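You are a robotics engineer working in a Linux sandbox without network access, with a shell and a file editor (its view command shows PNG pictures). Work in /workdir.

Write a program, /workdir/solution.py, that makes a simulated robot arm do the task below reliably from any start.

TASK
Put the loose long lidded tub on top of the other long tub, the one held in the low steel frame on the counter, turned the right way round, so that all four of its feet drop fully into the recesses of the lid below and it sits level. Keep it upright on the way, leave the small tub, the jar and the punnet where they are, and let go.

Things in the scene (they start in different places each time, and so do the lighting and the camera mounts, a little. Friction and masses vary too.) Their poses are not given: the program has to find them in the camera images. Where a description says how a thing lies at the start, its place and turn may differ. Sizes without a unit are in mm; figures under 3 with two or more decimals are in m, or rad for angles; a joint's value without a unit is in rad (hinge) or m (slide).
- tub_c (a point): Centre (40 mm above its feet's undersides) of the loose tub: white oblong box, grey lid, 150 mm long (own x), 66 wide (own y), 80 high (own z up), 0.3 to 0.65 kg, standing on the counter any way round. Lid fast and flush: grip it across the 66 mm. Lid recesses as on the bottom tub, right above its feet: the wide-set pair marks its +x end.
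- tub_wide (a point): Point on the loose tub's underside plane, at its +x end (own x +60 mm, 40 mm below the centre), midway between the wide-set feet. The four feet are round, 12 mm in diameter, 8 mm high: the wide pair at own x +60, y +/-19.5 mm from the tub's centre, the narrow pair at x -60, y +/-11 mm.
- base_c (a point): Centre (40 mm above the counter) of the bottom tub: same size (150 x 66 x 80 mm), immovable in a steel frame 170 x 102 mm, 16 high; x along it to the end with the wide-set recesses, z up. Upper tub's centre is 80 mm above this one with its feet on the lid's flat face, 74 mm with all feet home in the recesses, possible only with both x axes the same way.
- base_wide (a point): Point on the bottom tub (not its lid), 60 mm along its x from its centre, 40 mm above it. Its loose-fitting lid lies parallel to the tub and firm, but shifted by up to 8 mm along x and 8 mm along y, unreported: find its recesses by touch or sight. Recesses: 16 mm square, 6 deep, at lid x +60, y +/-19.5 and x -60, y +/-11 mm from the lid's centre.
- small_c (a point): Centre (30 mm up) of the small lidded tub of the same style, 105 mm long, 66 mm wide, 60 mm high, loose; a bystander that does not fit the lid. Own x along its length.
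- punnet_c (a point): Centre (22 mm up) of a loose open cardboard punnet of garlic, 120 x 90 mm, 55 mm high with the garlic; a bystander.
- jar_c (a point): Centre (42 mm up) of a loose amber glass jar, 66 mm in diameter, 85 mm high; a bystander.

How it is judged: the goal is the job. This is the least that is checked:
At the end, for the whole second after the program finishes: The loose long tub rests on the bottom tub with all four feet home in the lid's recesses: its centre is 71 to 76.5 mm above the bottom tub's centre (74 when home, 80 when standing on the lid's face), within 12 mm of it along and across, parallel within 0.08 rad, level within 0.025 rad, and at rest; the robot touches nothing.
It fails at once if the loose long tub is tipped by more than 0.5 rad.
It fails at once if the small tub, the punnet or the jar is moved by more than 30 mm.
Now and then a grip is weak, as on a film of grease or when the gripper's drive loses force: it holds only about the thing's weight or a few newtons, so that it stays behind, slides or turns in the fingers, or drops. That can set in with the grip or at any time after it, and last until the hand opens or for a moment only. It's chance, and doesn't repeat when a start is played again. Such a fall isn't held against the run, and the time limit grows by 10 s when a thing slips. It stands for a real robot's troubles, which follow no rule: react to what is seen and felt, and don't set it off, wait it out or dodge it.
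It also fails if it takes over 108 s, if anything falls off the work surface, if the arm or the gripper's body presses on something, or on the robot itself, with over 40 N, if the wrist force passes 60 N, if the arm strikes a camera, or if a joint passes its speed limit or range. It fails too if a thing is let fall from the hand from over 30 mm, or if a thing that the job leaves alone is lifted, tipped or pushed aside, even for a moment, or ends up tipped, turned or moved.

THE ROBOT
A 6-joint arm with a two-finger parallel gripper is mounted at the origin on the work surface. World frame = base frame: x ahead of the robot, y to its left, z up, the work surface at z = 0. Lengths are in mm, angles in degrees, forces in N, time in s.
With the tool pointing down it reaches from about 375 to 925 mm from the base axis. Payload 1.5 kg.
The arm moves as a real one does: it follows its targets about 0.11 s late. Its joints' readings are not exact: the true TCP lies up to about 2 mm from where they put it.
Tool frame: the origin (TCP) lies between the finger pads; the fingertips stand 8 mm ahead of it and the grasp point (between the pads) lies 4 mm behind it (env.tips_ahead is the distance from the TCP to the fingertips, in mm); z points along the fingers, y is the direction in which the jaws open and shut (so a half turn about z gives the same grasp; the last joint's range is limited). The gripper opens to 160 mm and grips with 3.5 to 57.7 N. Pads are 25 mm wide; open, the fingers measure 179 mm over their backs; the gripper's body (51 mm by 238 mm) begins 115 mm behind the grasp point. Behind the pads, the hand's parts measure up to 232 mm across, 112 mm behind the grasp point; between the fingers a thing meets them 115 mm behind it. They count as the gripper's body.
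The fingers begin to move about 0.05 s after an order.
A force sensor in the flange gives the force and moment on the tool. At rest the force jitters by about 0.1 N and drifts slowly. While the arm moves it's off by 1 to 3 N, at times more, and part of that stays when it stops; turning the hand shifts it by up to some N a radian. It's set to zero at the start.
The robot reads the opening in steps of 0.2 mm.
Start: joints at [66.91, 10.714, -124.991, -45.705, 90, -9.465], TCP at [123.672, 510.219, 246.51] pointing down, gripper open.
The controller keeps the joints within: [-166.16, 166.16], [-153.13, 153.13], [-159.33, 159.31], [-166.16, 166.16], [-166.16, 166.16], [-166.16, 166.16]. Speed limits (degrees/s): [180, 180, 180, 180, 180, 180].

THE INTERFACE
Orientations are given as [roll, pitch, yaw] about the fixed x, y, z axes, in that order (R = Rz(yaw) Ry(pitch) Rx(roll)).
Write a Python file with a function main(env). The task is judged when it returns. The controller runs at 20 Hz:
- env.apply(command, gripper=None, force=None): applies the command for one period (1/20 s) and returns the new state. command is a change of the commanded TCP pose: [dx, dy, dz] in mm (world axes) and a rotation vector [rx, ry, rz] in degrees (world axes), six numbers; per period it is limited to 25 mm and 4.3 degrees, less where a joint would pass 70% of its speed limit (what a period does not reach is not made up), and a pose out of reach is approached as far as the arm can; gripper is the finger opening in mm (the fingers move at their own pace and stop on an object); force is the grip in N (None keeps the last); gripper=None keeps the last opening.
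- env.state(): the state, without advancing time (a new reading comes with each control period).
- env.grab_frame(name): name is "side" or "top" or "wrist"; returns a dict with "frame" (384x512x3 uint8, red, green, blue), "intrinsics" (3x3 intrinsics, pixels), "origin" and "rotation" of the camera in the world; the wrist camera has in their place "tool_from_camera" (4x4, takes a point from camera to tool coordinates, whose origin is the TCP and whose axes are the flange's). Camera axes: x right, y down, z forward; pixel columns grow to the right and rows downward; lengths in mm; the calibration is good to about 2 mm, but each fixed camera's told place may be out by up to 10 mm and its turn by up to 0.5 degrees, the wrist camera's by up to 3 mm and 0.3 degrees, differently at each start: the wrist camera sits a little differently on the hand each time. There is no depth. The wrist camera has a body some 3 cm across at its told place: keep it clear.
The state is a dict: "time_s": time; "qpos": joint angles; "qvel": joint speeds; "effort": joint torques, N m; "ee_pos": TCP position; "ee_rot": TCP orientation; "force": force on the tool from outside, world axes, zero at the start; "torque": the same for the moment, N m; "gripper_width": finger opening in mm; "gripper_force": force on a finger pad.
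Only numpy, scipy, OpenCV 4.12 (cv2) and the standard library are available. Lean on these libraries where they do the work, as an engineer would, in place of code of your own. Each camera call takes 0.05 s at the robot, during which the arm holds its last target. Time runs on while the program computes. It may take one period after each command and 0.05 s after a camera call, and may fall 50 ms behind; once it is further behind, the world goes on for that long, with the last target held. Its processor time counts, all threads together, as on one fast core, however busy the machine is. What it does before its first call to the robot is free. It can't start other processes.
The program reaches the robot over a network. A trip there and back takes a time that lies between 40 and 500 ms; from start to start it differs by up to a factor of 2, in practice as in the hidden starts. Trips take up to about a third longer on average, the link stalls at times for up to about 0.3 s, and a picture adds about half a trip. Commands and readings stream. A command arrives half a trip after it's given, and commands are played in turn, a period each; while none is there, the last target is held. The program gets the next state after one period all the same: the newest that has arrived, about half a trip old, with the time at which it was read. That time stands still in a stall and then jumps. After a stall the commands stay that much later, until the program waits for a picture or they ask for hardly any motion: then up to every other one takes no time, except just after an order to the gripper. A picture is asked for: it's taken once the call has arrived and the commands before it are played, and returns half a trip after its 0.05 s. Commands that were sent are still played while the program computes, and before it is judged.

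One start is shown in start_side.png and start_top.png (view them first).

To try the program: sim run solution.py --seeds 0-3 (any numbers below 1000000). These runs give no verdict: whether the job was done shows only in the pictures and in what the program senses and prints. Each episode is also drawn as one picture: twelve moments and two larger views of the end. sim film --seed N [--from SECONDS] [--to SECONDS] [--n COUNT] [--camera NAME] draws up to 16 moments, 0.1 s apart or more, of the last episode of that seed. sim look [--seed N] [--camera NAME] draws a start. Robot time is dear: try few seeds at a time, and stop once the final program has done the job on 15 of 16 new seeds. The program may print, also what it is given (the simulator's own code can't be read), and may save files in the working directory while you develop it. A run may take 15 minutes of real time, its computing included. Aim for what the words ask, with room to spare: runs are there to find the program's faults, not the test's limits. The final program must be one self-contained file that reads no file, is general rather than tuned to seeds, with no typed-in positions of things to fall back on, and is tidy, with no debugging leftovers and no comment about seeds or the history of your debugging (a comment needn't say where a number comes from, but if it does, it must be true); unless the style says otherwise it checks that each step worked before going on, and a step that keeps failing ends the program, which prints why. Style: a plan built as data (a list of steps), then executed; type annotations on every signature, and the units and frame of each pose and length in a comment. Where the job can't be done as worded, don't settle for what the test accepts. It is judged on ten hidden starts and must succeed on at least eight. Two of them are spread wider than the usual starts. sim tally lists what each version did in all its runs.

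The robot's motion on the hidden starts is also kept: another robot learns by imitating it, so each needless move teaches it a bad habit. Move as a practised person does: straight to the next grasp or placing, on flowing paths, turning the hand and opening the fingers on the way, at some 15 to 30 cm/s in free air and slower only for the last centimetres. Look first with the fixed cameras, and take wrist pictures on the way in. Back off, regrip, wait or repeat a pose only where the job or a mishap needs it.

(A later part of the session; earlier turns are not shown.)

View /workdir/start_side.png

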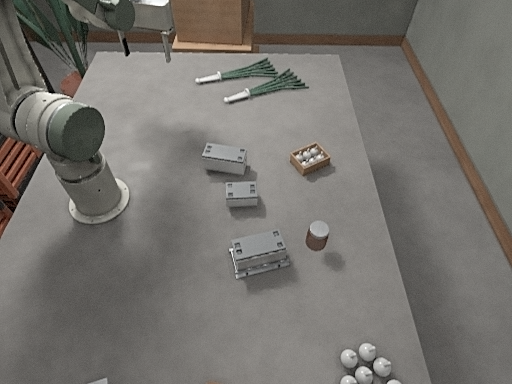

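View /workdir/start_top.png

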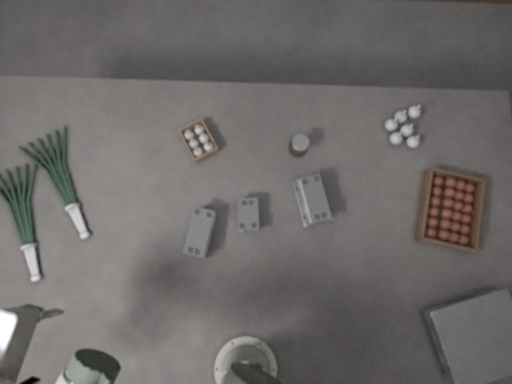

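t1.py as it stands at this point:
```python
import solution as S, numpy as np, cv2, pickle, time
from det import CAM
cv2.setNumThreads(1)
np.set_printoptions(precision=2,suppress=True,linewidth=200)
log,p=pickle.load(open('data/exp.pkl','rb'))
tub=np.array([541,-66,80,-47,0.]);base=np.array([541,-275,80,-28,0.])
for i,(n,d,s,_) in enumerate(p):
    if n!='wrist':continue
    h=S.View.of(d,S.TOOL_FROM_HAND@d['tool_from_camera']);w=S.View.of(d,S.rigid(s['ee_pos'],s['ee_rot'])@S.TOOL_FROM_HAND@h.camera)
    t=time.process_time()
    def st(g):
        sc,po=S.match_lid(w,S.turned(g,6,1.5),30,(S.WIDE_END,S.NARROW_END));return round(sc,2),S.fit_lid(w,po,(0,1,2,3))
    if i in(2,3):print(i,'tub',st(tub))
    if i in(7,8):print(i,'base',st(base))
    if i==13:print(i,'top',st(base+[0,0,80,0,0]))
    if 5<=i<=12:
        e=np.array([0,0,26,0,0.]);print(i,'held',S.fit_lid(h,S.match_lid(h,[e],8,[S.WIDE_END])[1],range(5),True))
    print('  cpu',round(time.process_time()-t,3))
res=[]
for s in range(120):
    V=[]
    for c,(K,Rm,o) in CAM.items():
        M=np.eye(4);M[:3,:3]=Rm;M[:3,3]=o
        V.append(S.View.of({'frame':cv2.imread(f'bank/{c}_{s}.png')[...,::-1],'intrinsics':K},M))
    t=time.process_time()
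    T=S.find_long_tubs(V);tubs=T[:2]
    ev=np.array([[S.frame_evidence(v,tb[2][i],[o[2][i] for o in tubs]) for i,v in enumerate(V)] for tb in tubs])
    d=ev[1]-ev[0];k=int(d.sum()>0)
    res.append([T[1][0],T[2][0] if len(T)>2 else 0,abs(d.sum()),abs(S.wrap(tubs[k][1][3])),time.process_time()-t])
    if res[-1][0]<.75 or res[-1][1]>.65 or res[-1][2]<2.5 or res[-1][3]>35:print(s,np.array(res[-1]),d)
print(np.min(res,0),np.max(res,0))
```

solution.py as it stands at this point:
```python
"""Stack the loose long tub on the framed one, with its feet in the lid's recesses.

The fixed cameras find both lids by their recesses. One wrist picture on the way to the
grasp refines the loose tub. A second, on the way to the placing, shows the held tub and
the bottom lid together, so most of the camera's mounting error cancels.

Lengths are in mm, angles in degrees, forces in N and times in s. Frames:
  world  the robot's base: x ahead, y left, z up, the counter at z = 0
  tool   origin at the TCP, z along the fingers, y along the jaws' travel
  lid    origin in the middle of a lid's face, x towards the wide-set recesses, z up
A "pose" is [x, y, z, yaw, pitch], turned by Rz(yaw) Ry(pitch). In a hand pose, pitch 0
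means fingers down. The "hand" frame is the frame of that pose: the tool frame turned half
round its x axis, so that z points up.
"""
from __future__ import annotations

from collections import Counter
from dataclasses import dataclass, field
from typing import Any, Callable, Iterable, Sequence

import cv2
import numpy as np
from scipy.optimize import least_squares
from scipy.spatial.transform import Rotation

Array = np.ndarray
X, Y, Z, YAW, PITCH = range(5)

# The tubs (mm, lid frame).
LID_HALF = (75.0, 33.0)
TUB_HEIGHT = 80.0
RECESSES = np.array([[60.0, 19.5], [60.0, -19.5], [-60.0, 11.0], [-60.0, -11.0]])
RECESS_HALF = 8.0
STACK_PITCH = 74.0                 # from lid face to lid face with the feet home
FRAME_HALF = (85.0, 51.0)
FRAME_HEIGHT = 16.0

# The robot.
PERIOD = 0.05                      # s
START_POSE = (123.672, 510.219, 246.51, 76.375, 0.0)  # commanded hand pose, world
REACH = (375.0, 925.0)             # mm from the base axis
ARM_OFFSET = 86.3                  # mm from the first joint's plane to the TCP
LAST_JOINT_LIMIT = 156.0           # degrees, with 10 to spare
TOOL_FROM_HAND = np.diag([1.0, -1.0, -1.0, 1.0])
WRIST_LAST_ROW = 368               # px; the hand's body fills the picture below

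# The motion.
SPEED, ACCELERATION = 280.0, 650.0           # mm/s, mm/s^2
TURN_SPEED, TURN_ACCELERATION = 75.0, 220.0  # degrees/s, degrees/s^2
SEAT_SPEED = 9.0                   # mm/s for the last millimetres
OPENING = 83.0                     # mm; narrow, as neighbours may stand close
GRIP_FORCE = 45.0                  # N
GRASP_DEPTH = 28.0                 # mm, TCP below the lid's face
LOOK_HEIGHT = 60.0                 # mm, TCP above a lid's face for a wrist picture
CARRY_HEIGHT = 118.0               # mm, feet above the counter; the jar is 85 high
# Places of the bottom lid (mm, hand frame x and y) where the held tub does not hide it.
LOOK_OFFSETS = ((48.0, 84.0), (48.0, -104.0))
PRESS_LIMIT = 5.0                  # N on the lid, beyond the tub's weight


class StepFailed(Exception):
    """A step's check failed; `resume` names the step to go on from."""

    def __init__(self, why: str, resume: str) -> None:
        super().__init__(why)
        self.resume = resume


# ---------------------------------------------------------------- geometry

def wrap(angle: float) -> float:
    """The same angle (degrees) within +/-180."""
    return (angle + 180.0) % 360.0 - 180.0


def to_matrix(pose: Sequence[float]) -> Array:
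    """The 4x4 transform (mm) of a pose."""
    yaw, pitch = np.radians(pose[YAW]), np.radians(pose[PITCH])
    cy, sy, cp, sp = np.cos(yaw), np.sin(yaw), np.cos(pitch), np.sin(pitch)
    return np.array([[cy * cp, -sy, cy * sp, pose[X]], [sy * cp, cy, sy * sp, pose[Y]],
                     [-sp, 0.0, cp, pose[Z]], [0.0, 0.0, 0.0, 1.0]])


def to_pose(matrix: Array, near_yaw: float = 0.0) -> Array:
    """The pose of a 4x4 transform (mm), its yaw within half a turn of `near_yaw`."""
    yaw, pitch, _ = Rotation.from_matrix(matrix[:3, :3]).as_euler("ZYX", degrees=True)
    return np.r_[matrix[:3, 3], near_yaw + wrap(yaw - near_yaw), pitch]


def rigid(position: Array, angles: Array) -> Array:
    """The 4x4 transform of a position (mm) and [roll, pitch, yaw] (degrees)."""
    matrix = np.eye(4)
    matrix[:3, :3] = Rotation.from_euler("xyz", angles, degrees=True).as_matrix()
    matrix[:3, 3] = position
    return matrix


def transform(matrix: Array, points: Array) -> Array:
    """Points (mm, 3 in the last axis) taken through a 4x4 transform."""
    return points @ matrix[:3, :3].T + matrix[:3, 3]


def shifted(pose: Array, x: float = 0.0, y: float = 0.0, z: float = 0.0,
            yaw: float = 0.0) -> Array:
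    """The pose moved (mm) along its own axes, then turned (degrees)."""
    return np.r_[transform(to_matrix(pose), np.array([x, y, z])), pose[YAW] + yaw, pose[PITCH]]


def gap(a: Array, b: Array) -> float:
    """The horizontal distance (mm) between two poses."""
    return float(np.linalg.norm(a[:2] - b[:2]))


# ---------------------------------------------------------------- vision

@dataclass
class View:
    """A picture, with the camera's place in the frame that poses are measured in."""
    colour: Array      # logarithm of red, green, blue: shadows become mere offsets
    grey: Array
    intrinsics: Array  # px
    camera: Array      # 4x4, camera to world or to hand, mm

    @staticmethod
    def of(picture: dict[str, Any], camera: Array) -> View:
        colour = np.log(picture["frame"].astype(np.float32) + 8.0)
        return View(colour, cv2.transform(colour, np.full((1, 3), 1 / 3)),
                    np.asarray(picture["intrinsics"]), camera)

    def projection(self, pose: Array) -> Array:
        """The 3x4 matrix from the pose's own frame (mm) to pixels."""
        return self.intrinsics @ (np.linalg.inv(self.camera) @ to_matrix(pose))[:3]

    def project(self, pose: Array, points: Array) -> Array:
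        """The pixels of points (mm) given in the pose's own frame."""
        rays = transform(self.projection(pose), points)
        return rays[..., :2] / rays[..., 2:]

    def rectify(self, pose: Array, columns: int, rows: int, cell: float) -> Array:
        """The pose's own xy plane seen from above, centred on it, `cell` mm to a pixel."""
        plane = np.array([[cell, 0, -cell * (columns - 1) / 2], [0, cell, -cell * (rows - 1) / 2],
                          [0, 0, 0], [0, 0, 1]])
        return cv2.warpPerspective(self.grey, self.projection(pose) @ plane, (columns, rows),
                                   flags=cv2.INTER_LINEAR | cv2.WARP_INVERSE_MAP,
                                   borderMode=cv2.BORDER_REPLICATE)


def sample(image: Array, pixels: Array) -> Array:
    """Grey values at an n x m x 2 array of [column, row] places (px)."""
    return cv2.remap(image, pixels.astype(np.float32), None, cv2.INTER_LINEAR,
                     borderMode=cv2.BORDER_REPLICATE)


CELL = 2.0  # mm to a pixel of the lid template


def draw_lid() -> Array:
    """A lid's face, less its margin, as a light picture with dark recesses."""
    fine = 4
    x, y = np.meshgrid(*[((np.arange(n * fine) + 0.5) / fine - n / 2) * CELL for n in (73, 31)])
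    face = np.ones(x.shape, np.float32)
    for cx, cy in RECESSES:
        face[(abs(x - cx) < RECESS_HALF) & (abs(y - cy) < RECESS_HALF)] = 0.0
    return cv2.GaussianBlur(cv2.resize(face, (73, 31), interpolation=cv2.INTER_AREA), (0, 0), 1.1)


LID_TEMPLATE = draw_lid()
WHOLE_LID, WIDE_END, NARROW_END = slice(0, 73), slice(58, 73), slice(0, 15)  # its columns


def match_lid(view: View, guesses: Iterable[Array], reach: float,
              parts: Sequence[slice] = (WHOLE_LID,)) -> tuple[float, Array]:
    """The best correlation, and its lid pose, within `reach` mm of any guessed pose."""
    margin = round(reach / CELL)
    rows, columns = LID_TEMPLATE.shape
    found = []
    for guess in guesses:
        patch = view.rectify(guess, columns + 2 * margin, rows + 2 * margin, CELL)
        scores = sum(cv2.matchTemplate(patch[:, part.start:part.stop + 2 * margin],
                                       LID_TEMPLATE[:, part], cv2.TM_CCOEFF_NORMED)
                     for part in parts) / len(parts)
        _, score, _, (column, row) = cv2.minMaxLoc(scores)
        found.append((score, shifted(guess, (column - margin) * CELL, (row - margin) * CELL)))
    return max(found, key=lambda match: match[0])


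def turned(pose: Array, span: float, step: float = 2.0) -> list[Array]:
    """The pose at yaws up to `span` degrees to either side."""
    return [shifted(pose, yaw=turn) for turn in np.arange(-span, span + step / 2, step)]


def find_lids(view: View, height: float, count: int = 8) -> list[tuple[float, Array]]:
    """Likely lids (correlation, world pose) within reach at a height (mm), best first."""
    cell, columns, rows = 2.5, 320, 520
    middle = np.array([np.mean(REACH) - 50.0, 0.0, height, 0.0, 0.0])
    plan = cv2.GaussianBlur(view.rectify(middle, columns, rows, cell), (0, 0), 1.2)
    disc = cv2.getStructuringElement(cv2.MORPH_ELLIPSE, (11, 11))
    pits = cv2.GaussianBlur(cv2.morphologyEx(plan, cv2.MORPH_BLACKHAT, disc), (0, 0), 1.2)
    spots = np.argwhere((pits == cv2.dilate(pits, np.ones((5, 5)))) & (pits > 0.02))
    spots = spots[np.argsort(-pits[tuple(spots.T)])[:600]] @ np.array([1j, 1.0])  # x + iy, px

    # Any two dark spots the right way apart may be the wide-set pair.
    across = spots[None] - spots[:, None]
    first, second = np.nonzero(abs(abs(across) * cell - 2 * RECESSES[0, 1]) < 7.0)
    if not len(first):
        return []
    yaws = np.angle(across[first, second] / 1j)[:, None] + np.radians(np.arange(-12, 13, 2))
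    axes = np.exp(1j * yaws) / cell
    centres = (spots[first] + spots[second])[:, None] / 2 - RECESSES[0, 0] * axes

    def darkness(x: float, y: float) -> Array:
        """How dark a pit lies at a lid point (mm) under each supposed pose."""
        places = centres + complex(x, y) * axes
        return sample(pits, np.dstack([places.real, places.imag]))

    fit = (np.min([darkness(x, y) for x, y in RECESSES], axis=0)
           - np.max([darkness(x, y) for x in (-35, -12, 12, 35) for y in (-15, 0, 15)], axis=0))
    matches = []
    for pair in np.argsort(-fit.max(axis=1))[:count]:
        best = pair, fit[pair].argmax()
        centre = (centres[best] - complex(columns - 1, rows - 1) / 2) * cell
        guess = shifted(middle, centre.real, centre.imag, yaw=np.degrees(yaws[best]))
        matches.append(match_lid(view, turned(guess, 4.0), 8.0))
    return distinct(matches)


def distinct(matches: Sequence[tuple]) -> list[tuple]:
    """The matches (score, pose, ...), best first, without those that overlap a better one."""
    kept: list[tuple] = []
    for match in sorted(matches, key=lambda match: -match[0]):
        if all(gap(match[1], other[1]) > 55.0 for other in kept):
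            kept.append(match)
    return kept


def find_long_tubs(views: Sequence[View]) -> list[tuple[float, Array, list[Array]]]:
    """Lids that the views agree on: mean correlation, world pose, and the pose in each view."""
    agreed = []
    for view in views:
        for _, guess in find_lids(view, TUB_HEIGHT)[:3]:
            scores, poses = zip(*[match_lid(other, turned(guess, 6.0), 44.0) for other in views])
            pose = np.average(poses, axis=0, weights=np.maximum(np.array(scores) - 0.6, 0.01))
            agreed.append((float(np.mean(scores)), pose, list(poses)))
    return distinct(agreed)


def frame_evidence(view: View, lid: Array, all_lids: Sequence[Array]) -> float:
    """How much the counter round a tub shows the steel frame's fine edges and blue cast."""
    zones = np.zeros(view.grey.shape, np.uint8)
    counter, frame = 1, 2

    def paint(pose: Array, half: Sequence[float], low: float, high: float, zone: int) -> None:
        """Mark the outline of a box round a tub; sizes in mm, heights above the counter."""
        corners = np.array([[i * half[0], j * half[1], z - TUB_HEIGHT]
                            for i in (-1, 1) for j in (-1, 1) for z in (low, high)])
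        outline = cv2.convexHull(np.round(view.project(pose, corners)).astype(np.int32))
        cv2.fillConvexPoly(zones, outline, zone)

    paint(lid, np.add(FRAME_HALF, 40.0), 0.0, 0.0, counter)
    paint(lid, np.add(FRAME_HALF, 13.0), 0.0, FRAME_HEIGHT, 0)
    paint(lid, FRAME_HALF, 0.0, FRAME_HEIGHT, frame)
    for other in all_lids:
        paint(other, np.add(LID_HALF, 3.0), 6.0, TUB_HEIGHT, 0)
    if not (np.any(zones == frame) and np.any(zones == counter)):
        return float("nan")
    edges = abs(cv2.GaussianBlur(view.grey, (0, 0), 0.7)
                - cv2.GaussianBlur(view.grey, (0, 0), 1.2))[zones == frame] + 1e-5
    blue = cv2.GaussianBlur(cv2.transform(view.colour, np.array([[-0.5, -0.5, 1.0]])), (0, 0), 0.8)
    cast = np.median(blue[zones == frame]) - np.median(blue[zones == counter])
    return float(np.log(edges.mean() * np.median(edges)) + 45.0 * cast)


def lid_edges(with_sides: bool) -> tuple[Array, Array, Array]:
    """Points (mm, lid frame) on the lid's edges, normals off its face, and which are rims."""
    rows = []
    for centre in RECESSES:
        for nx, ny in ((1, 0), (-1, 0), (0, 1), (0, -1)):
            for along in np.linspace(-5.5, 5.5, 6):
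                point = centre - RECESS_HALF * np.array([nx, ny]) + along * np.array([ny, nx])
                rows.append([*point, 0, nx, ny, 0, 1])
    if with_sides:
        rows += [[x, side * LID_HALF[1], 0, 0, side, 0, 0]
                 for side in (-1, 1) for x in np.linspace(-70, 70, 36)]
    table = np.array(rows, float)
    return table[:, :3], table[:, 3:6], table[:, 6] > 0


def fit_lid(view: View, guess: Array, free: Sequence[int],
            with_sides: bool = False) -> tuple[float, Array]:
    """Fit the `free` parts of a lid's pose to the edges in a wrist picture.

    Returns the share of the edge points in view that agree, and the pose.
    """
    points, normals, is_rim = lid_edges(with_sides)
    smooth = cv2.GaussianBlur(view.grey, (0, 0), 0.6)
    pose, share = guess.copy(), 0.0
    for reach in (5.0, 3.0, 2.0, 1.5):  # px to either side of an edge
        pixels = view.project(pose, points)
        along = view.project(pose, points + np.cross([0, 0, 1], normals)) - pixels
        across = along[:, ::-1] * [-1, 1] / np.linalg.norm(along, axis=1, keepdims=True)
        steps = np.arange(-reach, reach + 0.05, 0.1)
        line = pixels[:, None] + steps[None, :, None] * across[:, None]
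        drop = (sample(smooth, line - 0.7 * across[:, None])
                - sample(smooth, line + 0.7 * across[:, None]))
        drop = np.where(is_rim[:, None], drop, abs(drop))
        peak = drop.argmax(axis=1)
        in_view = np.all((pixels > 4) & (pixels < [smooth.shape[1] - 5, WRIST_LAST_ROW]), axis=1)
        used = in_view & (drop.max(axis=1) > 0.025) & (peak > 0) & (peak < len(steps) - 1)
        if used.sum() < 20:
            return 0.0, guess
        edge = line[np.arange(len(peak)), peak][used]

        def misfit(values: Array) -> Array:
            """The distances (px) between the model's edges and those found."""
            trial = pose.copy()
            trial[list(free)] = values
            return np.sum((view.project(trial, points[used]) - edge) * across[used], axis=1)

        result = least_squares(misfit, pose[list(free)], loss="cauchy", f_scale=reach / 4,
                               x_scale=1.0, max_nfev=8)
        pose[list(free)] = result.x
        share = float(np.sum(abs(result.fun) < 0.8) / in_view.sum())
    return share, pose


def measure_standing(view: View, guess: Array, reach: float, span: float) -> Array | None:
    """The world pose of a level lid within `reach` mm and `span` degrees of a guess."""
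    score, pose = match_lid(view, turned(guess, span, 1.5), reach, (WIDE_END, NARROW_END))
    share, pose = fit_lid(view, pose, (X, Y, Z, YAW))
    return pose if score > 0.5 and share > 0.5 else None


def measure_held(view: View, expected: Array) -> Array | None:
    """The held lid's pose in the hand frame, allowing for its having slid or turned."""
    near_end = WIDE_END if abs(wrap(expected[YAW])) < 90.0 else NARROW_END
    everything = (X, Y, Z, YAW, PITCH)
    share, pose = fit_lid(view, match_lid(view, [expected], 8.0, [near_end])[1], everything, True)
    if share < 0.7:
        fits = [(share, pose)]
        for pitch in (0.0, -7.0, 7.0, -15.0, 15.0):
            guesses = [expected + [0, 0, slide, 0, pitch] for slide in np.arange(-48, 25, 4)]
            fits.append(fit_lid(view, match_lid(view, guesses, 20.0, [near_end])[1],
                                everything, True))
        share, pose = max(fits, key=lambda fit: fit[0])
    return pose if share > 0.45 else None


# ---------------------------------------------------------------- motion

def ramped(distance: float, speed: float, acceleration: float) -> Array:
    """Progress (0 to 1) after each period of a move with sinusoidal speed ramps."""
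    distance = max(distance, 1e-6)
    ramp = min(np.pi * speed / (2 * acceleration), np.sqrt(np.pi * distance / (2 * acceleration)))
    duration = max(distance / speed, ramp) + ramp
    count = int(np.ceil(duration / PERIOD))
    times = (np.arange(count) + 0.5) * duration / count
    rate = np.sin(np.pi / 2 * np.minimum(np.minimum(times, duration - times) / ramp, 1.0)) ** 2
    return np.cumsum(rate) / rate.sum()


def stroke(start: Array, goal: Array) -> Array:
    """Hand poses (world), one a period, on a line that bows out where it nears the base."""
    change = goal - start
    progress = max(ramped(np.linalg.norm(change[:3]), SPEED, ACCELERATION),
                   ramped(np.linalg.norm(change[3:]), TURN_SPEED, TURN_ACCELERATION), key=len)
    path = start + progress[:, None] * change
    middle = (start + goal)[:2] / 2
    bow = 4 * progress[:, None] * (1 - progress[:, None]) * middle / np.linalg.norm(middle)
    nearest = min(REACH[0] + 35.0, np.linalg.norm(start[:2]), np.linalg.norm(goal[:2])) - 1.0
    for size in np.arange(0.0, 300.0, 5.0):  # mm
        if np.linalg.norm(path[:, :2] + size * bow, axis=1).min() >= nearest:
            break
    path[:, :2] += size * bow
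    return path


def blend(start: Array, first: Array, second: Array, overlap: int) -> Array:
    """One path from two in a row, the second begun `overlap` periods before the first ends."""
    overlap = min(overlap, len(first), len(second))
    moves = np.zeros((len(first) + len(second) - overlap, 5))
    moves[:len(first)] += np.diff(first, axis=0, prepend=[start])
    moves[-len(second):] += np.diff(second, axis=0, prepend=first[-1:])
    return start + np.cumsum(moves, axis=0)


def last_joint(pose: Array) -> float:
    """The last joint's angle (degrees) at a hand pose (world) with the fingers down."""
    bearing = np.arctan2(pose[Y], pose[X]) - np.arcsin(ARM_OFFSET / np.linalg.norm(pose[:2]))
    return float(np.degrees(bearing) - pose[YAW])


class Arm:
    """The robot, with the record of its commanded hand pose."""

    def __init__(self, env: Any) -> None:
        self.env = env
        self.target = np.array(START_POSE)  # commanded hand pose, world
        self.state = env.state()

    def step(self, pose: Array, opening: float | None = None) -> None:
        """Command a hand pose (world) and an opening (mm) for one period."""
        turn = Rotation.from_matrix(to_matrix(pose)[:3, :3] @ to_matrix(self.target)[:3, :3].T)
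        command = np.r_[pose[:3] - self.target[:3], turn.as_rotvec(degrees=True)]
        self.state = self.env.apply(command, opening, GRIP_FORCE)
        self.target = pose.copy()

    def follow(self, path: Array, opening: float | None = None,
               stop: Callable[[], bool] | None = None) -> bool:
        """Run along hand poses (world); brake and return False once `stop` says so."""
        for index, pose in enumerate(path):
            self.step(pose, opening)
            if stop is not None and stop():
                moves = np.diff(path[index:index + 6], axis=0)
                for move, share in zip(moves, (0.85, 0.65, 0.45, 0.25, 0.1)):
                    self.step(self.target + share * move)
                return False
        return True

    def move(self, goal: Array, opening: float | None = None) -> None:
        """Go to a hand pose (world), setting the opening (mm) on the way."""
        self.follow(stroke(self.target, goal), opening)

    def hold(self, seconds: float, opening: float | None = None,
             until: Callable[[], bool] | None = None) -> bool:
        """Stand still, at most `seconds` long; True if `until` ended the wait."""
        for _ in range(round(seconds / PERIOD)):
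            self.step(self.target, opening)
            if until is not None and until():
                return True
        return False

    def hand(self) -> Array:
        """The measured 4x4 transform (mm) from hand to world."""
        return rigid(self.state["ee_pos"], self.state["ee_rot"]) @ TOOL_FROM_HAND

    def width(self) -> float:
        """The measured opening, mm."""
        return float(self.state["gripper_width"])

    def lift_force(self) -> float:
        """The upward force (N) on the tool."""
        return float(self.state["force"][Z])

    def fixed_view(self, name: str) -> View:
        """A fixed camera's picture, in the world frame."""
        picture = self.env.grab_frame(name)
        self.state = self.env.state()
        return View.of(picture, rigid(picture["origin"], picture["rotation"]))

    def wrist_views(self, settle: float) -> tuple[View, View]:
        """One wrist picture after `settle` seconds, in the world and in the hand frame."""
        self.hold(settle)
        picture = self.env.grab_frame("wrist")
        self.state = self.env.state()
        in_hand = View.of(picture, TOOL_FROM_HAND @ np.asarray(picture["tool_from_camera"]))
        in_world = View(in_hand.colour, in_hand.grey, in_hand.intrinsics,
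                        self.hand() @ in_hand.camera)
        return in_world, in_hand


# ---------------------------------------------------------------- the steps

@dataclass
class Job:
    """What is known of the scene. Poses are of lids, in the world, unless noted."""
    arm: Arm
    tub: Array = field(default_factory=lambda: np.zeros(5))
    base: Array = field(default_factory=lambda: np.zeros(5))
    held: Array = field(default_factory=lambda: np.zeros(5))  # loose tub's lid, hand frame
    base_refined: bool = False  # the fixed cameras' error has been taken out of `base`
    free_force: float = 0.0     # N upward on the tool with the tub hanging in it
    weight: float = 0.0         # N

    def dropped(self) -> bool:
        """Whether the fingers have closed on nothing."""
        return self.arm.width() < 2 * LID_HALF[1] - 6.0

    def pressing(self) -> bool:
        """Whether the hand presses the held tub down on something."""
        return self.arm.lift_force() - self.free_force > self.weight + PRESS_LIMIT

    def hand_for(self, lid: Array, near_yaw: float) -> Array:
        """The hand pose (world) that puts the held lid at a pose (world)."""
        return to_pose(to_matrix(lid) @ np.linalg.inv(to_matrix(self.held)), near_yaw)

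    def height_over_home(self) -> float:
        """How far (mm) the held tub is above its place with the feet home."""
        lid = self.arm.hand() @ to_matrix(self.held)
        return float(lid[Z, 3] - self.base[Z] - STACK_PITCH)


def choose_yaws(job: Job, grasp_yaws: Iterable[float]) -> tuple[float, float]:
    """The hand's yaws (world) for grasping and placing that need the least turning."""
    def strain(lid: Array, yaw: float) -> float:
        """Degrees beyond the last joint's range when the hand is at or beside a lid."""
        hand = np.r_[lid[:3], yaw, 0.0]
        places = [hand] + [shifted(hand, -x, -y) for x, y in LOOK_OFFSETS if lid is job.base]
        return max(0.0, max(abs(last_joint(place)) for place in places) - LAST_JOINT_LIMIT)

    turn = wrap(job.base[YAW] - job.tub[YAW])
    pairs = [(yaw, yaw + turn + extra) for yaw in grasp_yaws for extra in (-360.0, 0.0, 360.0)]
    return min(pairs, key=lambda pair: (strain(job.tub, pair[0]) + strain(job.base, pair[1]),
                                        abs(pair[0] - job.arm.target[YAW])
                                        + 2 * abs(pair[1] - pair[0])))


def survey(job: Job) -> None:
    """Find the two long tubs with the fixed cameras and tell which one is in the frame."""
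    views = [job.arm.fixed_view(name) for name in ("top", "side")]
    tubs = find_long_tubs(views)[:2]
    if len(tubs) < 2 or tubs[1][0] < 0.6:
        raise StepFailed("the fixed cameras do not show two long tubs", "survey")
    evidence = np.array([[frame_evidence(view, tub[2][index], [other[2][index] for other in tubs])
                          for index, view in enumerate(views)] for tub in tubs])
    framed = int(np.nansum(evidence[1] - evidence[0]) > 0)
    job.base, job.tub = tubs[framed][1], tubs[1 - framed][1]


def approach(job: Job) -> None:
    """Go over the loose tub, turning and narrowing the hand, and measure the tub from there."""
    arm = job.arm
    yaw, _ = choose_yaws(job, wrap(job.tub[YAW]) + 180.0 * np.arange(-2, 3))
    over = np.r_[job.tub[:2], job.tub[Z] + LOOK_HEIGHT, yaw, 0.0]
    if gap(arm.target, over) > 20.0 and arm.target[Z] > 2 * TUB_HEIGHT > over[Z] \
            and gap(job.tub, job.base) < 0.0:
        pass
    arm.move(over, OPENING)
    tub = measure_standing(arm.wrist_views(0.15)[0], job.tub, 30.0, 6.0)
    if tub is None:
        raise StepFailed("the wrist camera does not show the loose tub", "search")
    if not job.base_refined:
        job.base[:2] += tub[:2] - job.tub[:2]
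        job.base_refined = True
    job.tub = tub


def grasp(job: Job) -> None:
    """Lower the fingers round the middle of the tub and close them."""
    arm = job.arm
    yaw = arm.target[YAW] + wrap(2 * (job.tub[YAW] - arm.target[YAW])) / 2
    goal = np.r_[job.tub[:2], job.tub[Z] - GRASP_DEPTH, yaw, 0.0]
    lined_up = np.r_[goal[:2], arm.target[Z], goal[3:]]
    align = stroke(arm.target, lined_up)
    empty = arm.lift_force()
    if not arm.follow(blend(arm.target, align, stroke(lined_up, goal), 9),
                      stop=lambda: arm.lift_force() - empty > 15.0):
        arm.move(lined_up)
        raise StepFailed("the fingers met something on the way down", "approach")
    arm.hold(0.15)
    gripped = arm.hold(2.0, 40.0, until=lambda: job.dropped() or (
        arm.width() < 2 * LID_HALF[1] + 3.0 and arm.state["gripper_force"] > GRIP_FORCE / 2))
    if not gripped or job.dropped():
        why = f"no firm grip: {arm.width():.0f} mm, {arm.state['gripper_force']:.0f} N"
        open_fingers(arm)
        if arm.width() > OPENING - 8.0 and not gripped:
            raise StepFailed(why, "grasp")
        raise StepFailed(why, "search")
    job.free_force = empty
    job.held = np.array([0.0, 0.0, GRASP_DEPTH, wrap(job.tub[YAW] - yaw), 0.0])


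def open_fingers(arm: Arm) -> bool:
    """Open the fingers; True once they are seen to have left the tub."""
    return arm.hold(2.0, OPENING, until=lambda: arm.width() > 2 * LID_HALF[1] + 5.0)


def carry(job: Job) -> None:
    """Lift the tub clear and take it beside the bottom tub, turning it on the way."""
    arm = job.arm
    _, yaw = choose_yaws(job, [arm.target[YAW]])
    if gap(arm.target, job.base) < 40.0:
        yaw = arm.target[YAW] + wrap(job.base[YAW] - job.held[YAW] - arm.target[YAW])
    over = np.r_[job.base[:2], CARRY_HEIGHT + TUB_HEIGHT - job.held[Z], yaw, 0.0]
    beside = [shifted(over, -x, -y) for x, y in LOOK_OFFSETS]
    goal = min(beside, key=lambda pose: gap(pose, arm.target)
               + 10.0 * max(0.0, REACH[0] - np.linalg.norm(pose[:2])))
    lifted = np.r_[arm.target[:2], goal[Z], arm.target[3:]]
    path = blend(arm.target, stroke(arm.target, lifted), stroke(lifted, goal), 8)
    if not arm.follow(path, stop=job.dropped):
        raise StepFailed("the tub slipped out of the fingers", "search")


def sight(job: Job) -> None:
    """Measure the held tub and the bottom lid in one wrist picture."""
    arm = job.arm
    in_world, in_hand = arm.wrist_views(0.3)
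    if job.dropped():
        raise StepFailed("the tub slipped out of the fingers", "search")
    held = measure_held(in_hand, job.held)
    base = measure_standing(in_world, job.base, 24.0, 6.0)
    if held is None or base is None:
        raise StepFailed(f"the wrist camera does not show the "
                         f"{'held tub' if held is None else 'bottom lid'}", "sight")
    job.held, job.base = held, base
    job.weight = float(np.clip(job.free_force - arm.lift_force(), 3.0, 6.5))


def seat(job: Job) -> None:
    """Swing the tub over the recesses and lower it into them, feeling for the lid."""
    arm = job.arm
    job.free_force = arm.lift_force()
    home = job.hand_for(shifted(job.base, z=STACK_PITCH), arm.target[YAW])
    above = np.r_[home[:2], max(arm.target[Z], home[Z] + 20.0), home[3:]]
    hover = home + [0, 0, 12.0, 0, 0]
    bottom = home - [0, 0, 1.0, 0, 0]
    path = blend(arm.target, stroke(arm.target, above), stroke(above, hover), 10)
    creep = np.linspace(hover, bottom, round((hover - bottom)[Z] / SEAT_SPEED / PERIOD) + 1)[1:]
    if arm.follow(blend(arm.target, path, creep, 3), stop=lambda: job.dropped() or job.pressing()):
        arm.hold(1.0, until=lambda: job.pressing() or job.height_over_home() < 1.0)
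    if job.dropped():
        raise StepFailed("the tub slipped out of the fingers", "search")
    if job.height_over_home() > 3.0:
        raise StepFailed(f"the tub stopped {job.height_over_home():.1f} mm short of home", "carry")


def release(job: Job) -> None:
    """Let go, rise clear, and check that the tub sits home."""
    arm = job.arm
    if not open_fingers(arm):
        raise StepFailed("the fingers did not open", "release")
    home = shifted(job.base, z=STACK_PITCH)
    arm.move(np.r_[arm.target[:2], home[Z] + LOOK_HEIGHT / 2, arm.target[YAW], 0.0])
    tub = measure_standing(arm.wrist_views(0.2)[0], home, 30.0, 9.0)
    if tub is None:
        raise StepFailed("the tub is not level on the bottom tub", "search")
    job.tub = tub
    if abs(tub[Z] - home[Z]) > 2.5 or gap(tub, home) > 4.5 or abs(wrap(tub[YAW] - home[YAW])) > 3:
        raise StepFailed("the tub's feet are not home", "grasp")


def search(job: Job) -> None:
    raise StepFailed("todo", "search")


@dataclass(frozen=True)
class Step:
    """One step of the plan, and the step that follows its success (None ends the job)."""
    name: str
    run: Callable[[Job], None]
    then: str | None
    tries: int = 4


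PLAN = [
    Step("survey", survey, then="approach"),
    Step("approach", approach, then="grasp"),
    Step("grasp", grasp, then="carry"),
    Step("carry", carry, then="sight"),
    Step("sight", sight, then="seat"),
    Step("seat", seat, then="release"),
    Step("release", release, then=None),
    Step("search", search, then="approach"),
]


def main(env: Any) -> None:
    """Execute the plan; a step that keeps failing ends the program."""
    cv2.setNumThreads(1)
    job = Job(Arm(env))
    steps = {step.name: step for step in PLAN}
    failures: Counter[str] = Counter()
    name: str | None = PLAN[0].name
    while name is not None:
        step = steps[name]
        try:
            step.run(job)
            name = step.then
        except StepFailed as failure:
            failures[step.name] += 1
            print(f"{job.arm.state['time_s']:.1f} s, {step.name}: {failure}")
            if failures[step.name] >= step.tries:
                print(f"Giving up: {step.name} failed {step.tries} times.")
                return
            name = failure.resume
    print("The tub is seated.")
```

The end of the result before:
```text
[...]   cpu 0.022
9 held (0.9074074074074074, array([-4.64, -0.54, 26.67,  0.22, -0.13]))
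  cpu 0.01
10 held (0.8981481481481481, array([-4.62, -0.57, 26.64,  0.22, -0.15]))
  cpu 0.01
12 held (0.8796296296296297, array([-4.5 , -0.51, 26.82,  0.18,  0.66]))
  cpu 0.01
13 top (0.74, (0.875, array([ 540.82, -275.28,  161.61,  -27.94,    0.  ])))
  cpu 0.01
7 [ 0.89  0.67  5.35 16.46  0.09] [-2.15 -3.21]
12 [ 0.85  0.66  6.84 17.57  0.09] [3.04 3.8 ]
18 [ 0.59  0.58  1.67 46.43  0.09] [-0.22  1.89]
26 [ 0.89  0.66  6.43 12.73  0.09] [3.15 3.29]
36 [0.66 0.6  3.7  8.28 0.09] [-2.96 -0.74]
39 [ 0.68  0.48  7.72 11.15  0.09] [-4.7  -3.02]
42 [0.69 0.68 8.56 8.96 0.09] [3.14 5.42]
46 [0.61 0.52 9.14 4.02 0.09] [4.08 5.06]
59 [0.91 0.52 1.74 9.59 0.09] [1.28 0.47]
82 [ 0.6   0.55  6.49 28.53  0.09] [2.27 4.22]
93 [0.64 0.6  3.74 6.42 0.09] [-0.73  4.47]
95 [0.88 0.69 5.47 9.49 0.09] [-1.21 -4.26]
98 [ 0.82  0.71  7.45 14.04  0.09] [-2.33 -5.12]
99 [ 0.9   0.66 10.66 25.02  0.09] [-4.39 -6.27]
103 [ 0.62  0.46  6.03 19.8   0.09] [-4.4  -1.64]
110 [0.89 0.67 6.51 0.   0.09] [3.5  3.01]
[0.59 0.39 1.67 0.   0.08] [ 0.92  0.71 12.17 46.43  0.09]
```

```bash
cd /workdir; python3 - <<'E'
s=open('solution.py').read()
head=s[:s.index('# ---------------------------------------------------------------- the steps')]
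head=head.replace("LAST_JOINT_LIMIT = 156.0           # degrees, with 10 to spare","LAST_JOINT_LIMIT = 163.0           # degrees, with 3 to spare")
head=head.replace("GRIP_FORCE = 45.0                  # N","GRIP_FORCE = 30.0                  # N")
head=head.replace("CARRY_HEIGHT = 118.0 ","CARRY_HEIGHT = 122.0 ")
head=head.replace("PRESS_LIMIT = 5.0                  # N on the lid, beyond the tub's weight","PRESS_LIMIT = 10.0                 # N on the lid; the tub weighs up to 6.4\nHOME_TOLERANCE = 3.0               # mm, half the recesses' depth")
head=head.replace("TOOL_FROM_HAND =","PAD_WIDTH = 25.0                   # mm\nTOOL_FROM_HAND =",1)
head=head.replace('''def measure_standing(view: View, guess: Array, reach: float, span: float) -> Array | None:
    """The world pose of a level lid within `reach` mm and `span` degrees of a guess."""
    score, pose = match_lid(view, turned(guess, span, 1.5), reach, (WIDE_END, NARROW_END))
    share, pose = fit_lid(view, pose, (X, Y, Z, YAW))
    return pose if score > 0.5 and share > 0.5 else None
''','''def measure_standing(view: View, guess: Array, reach: float, stacked: bool = False) -> Array | None:
    """The world pose of a lid within `reach` mm of a guess; a stacked tub may be tilted."""
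    _, pose = match_lid(view, turned(guess, 7.5, 1.5), reach, (WIDE_END, NARROW_END))
    share, pose = fit_lid(view, pose, (X, Y, Z, YAW, PITCH) if stacked else (X, Y, Z, YAW))
    return pose if share > 0.55 and abs(pose[Z] - guess[Z]) < 15.0 else None
''')
head=head.replace('''def last_joint(pose: Array) -> float:
    """The last joint's angle (degrees) at a hand pose (world) with the fingers down."""
    bearing = np.arctan2(pose[Y], pose[X]) - np.arcsin(ARM_OFFSET / np.linalg.norm(pose[:2]))
    return float(np.degrees(bearing) - pose[YAW])
''','''def rise_and_go(start: Array, goal: Array) -> Array:
    """Hand poses (world) that gain any height first and round the corner towards the goal."""
    if goal[Z] < start[Z] + 5.0:
        return stroke(start, goal)
    corner = np.r_[start[:2], goal[Z], start[3:]]
    return blend(start, stroke(start, corner), stroke(corner, goal), 8)


def overrun(place: Array, yaw: float, spare: float = 0.0) -> float:
    """The turn (degrees) that brings a hand's yaw at a place (world) within the joint's range."""
    bearing = np.arctan2(place[Y], place[X]) - np.arcsin(ARM_OFFSET / np.linalg.norm(place[:2]))
    joint = float(np.degrees(bearing)) - yaw
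    return joint - float(np.clip(joint, spare - LAST_JOINT_LIMIT, LAST_JOINT_LIMIT - spare))
''')
head=head.replace('''        return False

    def hand''','''        return False

    def open_fingers(self) -> bool:
        """Open the fingers; True once they are seen to be wider than a tub."""
        return self.hold(2.0, OPENING, until=lambda: self.width() > 2 * LID_HALF[1] + 5.0)

    def hand''')
head=head.replace('''    def move(self, goal: Array, opening: float | None = None) -> None:
        """Go to a hand pose (world), setting the opening (mm) on the way."""
        self.follow(stroke(self.target, goal), opening)''','''    def move(self, goal: Array, opening: float | None = None) -> None:
        """Go to a hand pose (world), setting the opening (mm) on the way."""
        self.follow(rise_and_go(self.target, goal), opening)''')
tail='''# ---------------------------------------------------------------- the steps

@dataclass
class Job:
    """What is known of the scene. Poses are those of lids, in the world unless noted."""
    arm: Arm
    tub: Array = field(default_factory=lambda: np.zeros(5))
    base: Array = field(default_factory=lambda: np.zeros(5))
    held: Array = field(default_factory=lambda: np.zeros(5))  # the loose tub, hand frame
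    base_refined: bool = False  # the fixed cameras' error has been taken out of `base`
    hanging_force: float = 0.0  # N upward on the tool while the tub hangs free

    def home(self) -> Array:
        """The loose tub's lid (world) when the job is done."""
        return shifted(self.base, z=STACK_PITCH)

    def hand_at_home(self) -> Array:
        """The hand pose (world) that puts the held tub's feet home."""
        hand = to_matrix(self.home()) @ np.linalg.inv(to_matrix(self.held))
        return to_pose(hand, self.arm.target[YAW])

    def held_in_world(self) -> Array:
        """The held tub's lid (world) by the arm's readings."""
        return to_pose(self.arm.hand() @ to_matrix(self.held))

    def height_over_home(self) -> float:
        """How far (mm) the held tub is above its place with the feet home."""
        return float(self.held_in_world()[Z] - self.home()[Z])

    def support(self) -> float:
        """The force (N) with which something below bears on the held tub."""
        return self.arm.lift_force() - self.hanging_force

    def dropped(self) -> bool:
        """Whether the fingers have closed on nothing."""
        return self.arm.width() < 2 * LID_HALF[1] - 6.0

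    def check_hold(self) -> None:
        """Fail the step if the tub has left the fingers."""
        if self.dropped():
            raise StepFailed("the tub slipped out of the fingers", "search")


def placing_yaw(base: Array, held_yaw: float, yaw: float) -> tuple[float, float]:
    """The cost of the best turn from a hand's `yaw` to the placing, and its end (world)."""
    options = yaw + wrap(base[YAW] - held_yaw - yaw) + np.array([-360.0, 0.0, 360.0])
    return min((abs(end - yaw) + 1000.0 * abs(overrun(base, end, spare=4.0)), end)
               for end in options)


def over_tub(job: Job, yaw: float, height: float) -> tuple[Array, float]:
    """The hand pose (world) `height` mm above the loose tub's lid, and the opening (mm).

    Where the last joint cannot quite reach `yaw`, the hand stays a little askew, and the
    closing jaws turn the tub the rest of the way.
    """
    skew = overrun(job.tub, yaw)
    angle = np.radians(min(abs(skew), 30.0))
    opening = (OPENING + PAD_WIDTH * np.sin(angle)) / np.cos(angle)
    return np.r_[job.tub[:2], job.tub[Z] + height, yaw + skew, 0.0], float(opening)


def grasping_yaw(job: Job) -> float:
    """The hand's yaw (world) along the loose tub that makes for the least turning in all."""
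    def cost(half_turns: int) -> float:
        """Degrees of turning, with a heavy charge on leaving the last joint's range."""
        yaw = wrap(job.tub[YAW]) + 180.0 * half_turns
        return (0.5 * abs(yaw - job.arm.target[YAW]) + 50.0 * abs(overrun(job.tub, yaw))
                + placing_yaw(job.base, 180.0 * half_turns, yaw)[0])

    return wrap(job.tub[YAW]) + 180.0 * min(range(-2, 3), key=cost)


def survey(job: Job) -> None:
    """Find the two long tubs with the fixed cameras and tell which one is in the frame."""
    views = [job.arm.fixed_view(name) for name in ("top", "side")]
    tubs = find_long_tubs(views)[:2]
    if len(tubs) < 2 or tubs[1][0] < 0.6:
        raise StepFailed("the fixed cameras do not show two long tubs", "survey")
    evidence = np.array([[frame_evidence(view, tub[2][index], [other[2][index] for other in tubs])
                          for index, view in enumerate(views)] for tub in tubs])
    framed = int(np.nansum(evidence[1] - evidence[0]) > 0)
    job.base, job.tub = tubs[framed][1], tubs[1 - framed][1]


def approach(job: Job) -> None:
    """Go over the loose tub, turning and narrowing the hand, and measure the tub from there."""
    job.arm.move(*over_tub(job, grasping_yaw(job), LOOK_HEIGHT))
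    tub = measure_standing(job.arm.wrist_views(0.15)[0], job.tub, 30.0)
    if tub is None:
        raise StepFailed("the wrist camera does not show the loose tub", "search")
    if not job.base_refined:
        job.base[:2] += tub[:2] - job.tub[:2]
        job.base_refined = True
    job.tub = tub


def grasp(job: Job) -> None:
    """Line the fingers up with the middle of the tub as they come down, and close them."""
    arm = job.arm
    yaw = arm.target[YAW] + wrap(2 * (job.tub[YAW] - arm.target[YAW])) / 2
    goal, opening = over_tub(job, yaw, -GRASP_DEPTH)
    lined_up = np.r_[goal[:2], arm.target[Z], goal[3:]]
    path = blend(arm.target, stroke(arm.target, lined_up), stroke(lined_up, goal), 6)
    free = arm.lift_force()
    if not arm.follow(path, opening, stop=lambda: arm.lift_force() - free > 15.0):
        raise StepFailed("the fingers met something on the way down", "approach")
    arm.hold(0.1)
    closed = arm.hold(2.5, 40.0, until=lambda: arm.width() < 2 * LID_HALF[1] + 1.5)
    firm = closed and arm.hold(0.6, until=lambda: arm.state["gripper_force"] > GRIP_FORCE / 2)
    if not firm or job.dropped():
        why = f"no firm grip: {arm.width():.0f} mm, {arm.state['gripper_force']:.0f} N"
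        resume = "grasp" if closed and not job.dropped() else "search"
        arm.open_fingers()
        raise StepFailed(why, resume)
    job.held = np.array([0.0, 0.0, GRASP_DEPTH, wrap(job.tub[YAW] - yaw), job.tub[PITCH]])


def carry(job: Job) -> None:
    """Lift the tub clear and take it to just short of the bottom tub, turning on the way."""
    arm = job.arm
    _, yaw = placing_yaw(job.base, job.held[YAW], arm.target[YAW])
    over = np.r_[job.base[:2], CARRY_HEIGHT + TUB_HEIGHT - job.held[Z], yaw, 0.0]
    goal = min((shifted(over, -x, -y) for x, y in LOOK_OFFSETS),
               key=lambda pose: gap(pose, arm.target) + 1000.0 * abs(overrun(pose, yaw)))
    arm.follow(rise_and_go(arm.target, goal), stop=job.dropped)
    job.check_hold()


def sight(job: Job) -> None:
    """Measure the held tub and the bottom lid in one wrist picture."""
    in_world, in_hand = job.arm.wrist_views(0.25)
    job.check_hold()
    held = measure_held(in_hand, job.held)
    if held is None:
        raise StepFailed("the wrist camera does not show the held tub", "sight")
    base = measure_standing(in_world, job.base, 24.0)
    if base is None:
        raise StepFailed("the wrist camera does not show the bottom lid", "sight")
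    job.held, job.base = held, base
    job.hanging_force = job.arm.lift_force()


def lower_home(job: Job, lead_in: Array) -> bool:
    """Run along hand poses (world), then creep down until the tub is home or blocked."""
    arm = job.arm
    start = lead_in[-1]
    bottom = np.r_[start[:2], job.hand_at_home()[Z] - 1.0, start[3:]]
    count = max(round((start[Z] - bottom[Z]) / (SEAT_SPEED * PERIOD)), 1)
    path = blend(arm.target, lead_in, np.linspace(start, bottom, count + 1)[1:], 3)

    def stopped() -> bool:
        return job.dropped() or job.support() > PRESS_LIMIT

    if arm.follow(path, stop=stopped):
        arm.hold(1.5, until=lambda: stopped() or job.height_over_home() < 1.0)
    job.check_hold()
    return job.height_over_home() < HOME_TOLERANCE


def seat(job: Job) -> None:
    """Swing the tub over the recesses and lower its feet into them."""
    arm = job.arm
    hover = job.hand_at_home() + [0, 0, 11.0, 0, 0]
    above = np.r_[hover[:2], max(arm.target[Z], hover[Z]), hover[3:]]
    if not lower_home(job, blend(arm.target, stroke(arm.target, above), stroke(above, hover), 9)):
        raise StepFailed(f"the tub stopped {job.height_over_home():.1f} mm short of home", "feel")


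def feel(job: Job) -> None:
    """After a blocked descent, slide the feet in a small spiral until they drop in."""
    arm = job.arm
    centre = arm.target.copy()
    centre[Z] = arm.hand()[Z, 3] - 1.5
    arm.move(centre)
    held = measure_held(arm.wrist_views(0.1)[1], job.held)
    if held is None or np.abs(held - job.held).max() > 1.5:
        job.held = job.held if held is None else held
        if job.height_over_home() < HOME_TOLERANCE and gap(job.held_in_world(), job.home()) < 4.0:
            return
        raise StepFailed("the tub has moved in the fingers", "carry")

    pitch, radius, speed = 2.2, 5.5, 7.0  # mm between turns, mm, mm/s
    radii = np.sqrt(np.arange(0.0, np.pi * radius ** 2 / pitch, speed * PERIOD) * pitch / np.pi)
    angles = 2 * np.pi * radii / pitch
    spiral = np.tile(centre, (len(radii), 1))
    spiral[:, :2] += radii[:, None] * np.c_[np.cos(angles), np.sin(angles)]
    bearing = job.support()

    def sank() -> bool:
        return job.support() < 0.3 * bearing

    if arm.follow(spiral, stop=sank) and not arm.hold(0.7, until=sank):
        raise StepFailed("the feet found no recesses", "carry")
    found = np.r_[arm.hand()[:2, 3], centre[2:]]
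    if not lower_home(job, stroke(arm.target, found)):
        raise StepFailed("the feet did not go home", "carry")


def release(job: Job) -> None:
    """Let go and rise clear of the tub."""
    arm = job.arm
    if not arm.open_fingers():
        raise StepFailed("the fingers did not open", "release")
    arm.follow(stroke(arm.target, np.r_[arm.target[:2], job.home()[Z] + 40.0, arm.target[3:]]))


def verify(job: Job) -> None:
    """Check in a wrist picture that the tub sits level with its feet home."""
    home = job.home()
    tub = measure_standing(job.arm.wrist_views(0.2)[0], home, 30.0, stacked=True)
    if tub is None:
        raise StepFailed("the tub is not on the bottom tub", "search")
    job.tub = tub
    if tub[Z] - home[Z] > HOME_TOLERANCE or abs(tub[PITCH]) > 1.8 or gap(tub, home) > 7.0:
        raise StepFailed("the tub's feet are not home", "grasp")


def look_for_tub(job: Job, view: View, least: float) -> Array | None:
    """The loose tub's lid (world), on the counter or the bottom tub, matching at `least`."""
    matches = [match for match in find_lids(view, TUB_HEIGHT) if gap(match[1], job.base) > 55.0]
    matches += [match for match in find_lids(view, TUB_HEIGHT + STACK_PITCH + 3.0)
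                if gap(match[1], job.base) < 40.0 and match[0] > 0.05
                + match_lid(view, turned(job.base, 4.0), 24.0)[0]]
    score, pose = max(matches, key=lambda match: match[0], default=(0.0, None))
    return pose if score > least else None


def search(job: Job) -> None:
    """Find the tub again after a mishap: from here if possible, else with the arm drawn aside."""
    arm = job.arm
    below = job.home()[Z] if gap(arm.target, job.base) < 60.0 else TUB_HEIGHT
    clear = np.r_[arm.target[:2], max(arm.target[Z], below + LOOK_HEIGHT), arm.target[3:]]
    arm.follow(stroke(arm.target, clear), OPENING)
    view = arm.wrist_views(0.25)[0]
    tub = look_for_tub(job, view, 0.5)
    tub = None if tub is None else measure_standing(view, tub, 8.0)
    for name in ("side", "top"):
        if tub is None:
            tub = look_for_tub(job, arm.fixed_view(name), 0.75)
    if tub is None:
        arm.move(np.array(START_POSE))
        raise StepFailed("no camera shows the loose tub standing", "search")
    job.tub = tub


@dataclass(frozen=True)
class Step:
    """One step of the plan; `then` follows its success, and None ends the job."""
    name: str
    run: Callable[[Job], None]
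    then: str | None
    tries: int = 4


PLAN = [
    Step("survey", survey, then="approach"),
    Step("approach", approach, then="grasp"),
    Step("grasp", grasp, then="carry"),
    Step("carry", carry, then="sight"),
    Step("sight", sight, then="seat"),
    Step("seat", seat, then="release"),
    Step("release", release, then="verify"),
    Step("verify", verify, then=None),
    # Reached only when a check fails.
    Step("feel", feel, then="release"),
    Step("search", search, then="approach", tries=3),
]


def main(env: Any) -> None:
    """Execute the plan; a step that keeps failing ends the program."""
    cv2.setNumThreads(1)
    job = Job(Arm(env))
    steps = {step.name: step for step in PLAN}
    failures: Counter[str] = Counter()
    name: str | None = PLAN[0].name
    while name is not None:
        step = steps[name]
        try:
            step.run(job)
            name = step.then
        except StepFailed as failure:
            failures[step.name] += 1
            print(f"{job.arm.state['time_s']:.1f} s, {step.name}: {failure}")
            if failures[step.name] >= step.tries:
                print(f"Giving up: {step.name} failed {step.tries} times.")
                return
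            name = failure.resume
    print("The tub is seated.")
'''
open('solution.py','w').write(head+tail)
E
cat > mk.py <<'E'
# builds an instrumented copy: python3 mk.py [extra.py]
import sys
s=open('solution.py').read().replace('def main(env','def _main(env')
s+='''
import pickle,time
np.set_printoptions(precision=2,suppress=True,linewidth=200)
LOG=[];PICS=[];CUR=[None,None];HOOK=[None]
class Spy:
    def __init__(s,e):s.e=e
    def state(s):return s.e.state()
    def apply(s,c,g=None,f=None):
        if HOOK[0]:c,g,f=HOOK[0](c,g,f)
        r=s.e.apply(c,g,f);LOG.append((CUR[0],np.array(c),r));return r
    def grab_frame(s,n):
        d=s.e.grab_frame(n);PICS.append((n,d,s.e.state(),CUR[0]));return d
_fit=fit_lid
def fit_lid(*a,**k):
    r=_fit(*a,**k);print('    fit %.2f'%r[0],r[1]);return r
def _wrap(st):
    def run(job):
        CUR[:]=st.name,job;n=len(LOG)
        try: st.run(job)
        finally:
            s=job.arm.state
            x='%5.1f %-8s q6 %4.0f'%(s['time_s'],st.name,s['qpos'][5])
            if st.name in('survey','search'):print(x,job.tub,job.base)
            elif st.name in('seat','feel'):print(x,'h %.2f'%job.height_over_home(),'sup %.1f'%job.support(),'dF',s['force']-LOG[min(n,len(LOG)-1)][2]['force'])
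            elif st.name=='verify':print(x,'err',to_pose(np.linalg.inv(to_matrix(job.home()))@to_matrix(job.tub)))
            elif st.name in('approach','sight'):print(x,'track',to_pose(job.arm.hand(),job.arm.target[3])-job.arm.target)
    return Step(st.name,run,st.then,st.tries)
PLAN=[_wrap(s) for s in PLAN]
def main(env):
    try:_main(Spy(env))
    finally:
        f='/workdir/data/run_%d.pkl'%time.time_ns();pickle.dump((LOG,PICS),open(f,'wb'));print(f)
'''
if len(sys.argv)>1:s+=open(sys.argv[1]).read()
open('dbg.py','w').write(s)
E
sed -i 's/44.0) for other/REACH_TEST) for other/' /dev/null; python3 - <<'E'
import re
s=open('/workdir/solution.py').read().replace('44.0) for other','76.0) for other')
open('/workdir/solwide.py','w').write(s)
t=open('/workdir/t1.py').read().replace('import solution','import solwide');open('/workdir/t1w.py','w').write(t)
E
python3 t1w.py | tail -n +20; python3 mk.py; sim run dbg.py --seeds 0-2
```

```text
12 held (0.8796296296296297, array([-4.5 , -0.51, 26.82,  0.18,  0.66]))
  cpu 0.011
13 top (0.74, (0.875, array([ 540.82, -275.28,  161.61,  -27.94,    0.  ])))
  cpu 0.012
7 [ 0.89  0.68  5.35 16.46  0.07] [-2.15 -3.21]
12 [ 0.85  0.68  6.84 17.57  0.07] [3.04 3.8 ]
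26 [ 0.89  0.66  6.43 12.73  0.08] [3.15 3.29]
46 [0.61 0.58 9.14 4.02 0.07] [4.08 5.06]
59 [0.91 0.55 1.74 9.59 0.07] [1.28 0.47]
95 [0.88 0.69 5.47 9.49 0.07] [-1.21 -4.26]
98 [ 0.82  0.71  7.45 14.04  0.07] [-2.33 -5.12]
99 [ 0.9   0.66 10.66 25.02  0.07] [-4.39 -6.27]
103 [ 0.63  0.57  6.03 19.8   0.07] [-4.4  -1.64]
110 [0.89 0.67 6.51 0.   0.08] [3.5  3.01]
[0.61 0.44 1.74 0.   0.07] [ 0.92  0.71 12.17 28.77  0.08]
seed 0: ran (15.54 s, 0.11 s of it while the program computed)
  peaks (forces smoothed over 0.04 s; joint_speed as a share of its limit): {'wrist_N': 25.3, 'joint_speed': 0.3}
  printed:
      0.9 survey   q6   -9 [536.54 -66.38  80.   -48.19   0.  ] [ 536.89 -276.01   80.    -28.57    0.  ]
        fit 0.91 [535.92 -65.78  80.99 -47.06   0.  ]
      5.0 approach q6   32 track [-0.07  0.37  0.24  0.04 -0.02]
        fit 0.85 [-1.22 -0.47 27.62  0.09  0.31]
        fit 0.93 [ 536.88 -277.34   79.85  -27.64    0.  ]
      9.1 sight    q6    3 track [-0.26  0.61 -0.15  0.04  0.04]
     11.9 seat     q6   -8 h 1.44 sup 16.6 dF [-6.43  4.9  16.49]
        fit 0.77 [ 538.15 -277.61  154.84  -27.64   -0.08]
     14.1 verify   q6   -8 err [ 1.26  0.35  0.99 -0.01 -0.08]
    The tub is seated.
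    /workdir/data/run_1799221933025426218.pkl
seed 1: ran (16.78 s, 0.11 s of it while the program computed)
  peaks (forces smoothed over 0.04 s; joint_speed as a share of its limit): {'wrist_N': 9.6, 'joint_speed': 0.43}
  printed:
      0.6 survey   q6   -9 [ 560.41 -213.57   80.   -156.98    0.  ] [ 502.78 -106.51   80.     26.57    0.  ]
        fit 0.92 [ 564.86 -215.9    80.19 -156.29    0.  ]
      5.1 approach q6  -52 track [-0.08  0.3   0.13  0.02  0.  ]
        fit 0.90 [  -0.84    2.42   27.93 -179.97    0.5 ]
        fit 0.98 [ 511.41 -111.5    80.18   25.96    0.  ]
     10.9 sight    q6  129 track [-0.6   0.27 -0.35 -0.   -0.05]
     13.5 seat     q6  132 h 0.86 sup 1.4 dF [-0.46  0.57  1.79]
        fit 0.95 [ 513.74 -112.33  154.6    25.92   -0.69]
     15.4 verify   q6  132 err [ 1.73 -1.76  0.42 -0.04 -0.69]
    The tub is seated.
    /workdir/data/run_1799221933317783428.pkl
seed 2: ran (15.08 s, 0.11 s of it while the program computed)
  peaks (forces smoothed over 0.04 s; joint_speed as a share of its limit): {'wrist_N': 7.57, 'joint_speed': 0.45}
  printed:
      0.6 survey   q6   -9 [478.26 108.71  80.   136.51   0.  ] [603.77 289.87  80.   -23.65   0.  ]
        fit 0.93 [472.26 103.37  79.2  136.59   0.  ]
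      3.9 approach q6 -134 track [ 0.01  0.15  0.04  0.02 -0.  ]
        fit 0.87 [ 0.58  0.02 28.57  0.15 -0.29]
        fit 0.97 [592.03 284.14  80.03 -23.44   0.  ]
      9.4 sight    q6   38 track [-0.68 -0.23 -0.4  -0.01  0.08]
     11.9 seat     q6   42 h 0.93 sup 0.9 dF [0.43 0.31 0.59]
        fit 0.80 [592.92 283.88 153.43 -23.42  -0.14]
     13.7 verify   q6   42 err [ 0.92  0.12 -0.59  0.03 -0.14]
    The tub is seated.
    /workdir/data/run_1799221932795503784.pkl
seed 0 drawn, picture: /workdir/pics/film_6_0.png
seed 1 drawn, picture: /workdir/pics/film_6_1.png
seed 2 drawn, picture: /workdir/pics/film_6_2.png
3 run
sed: couldn't edit /dev/null: not a regular file
```

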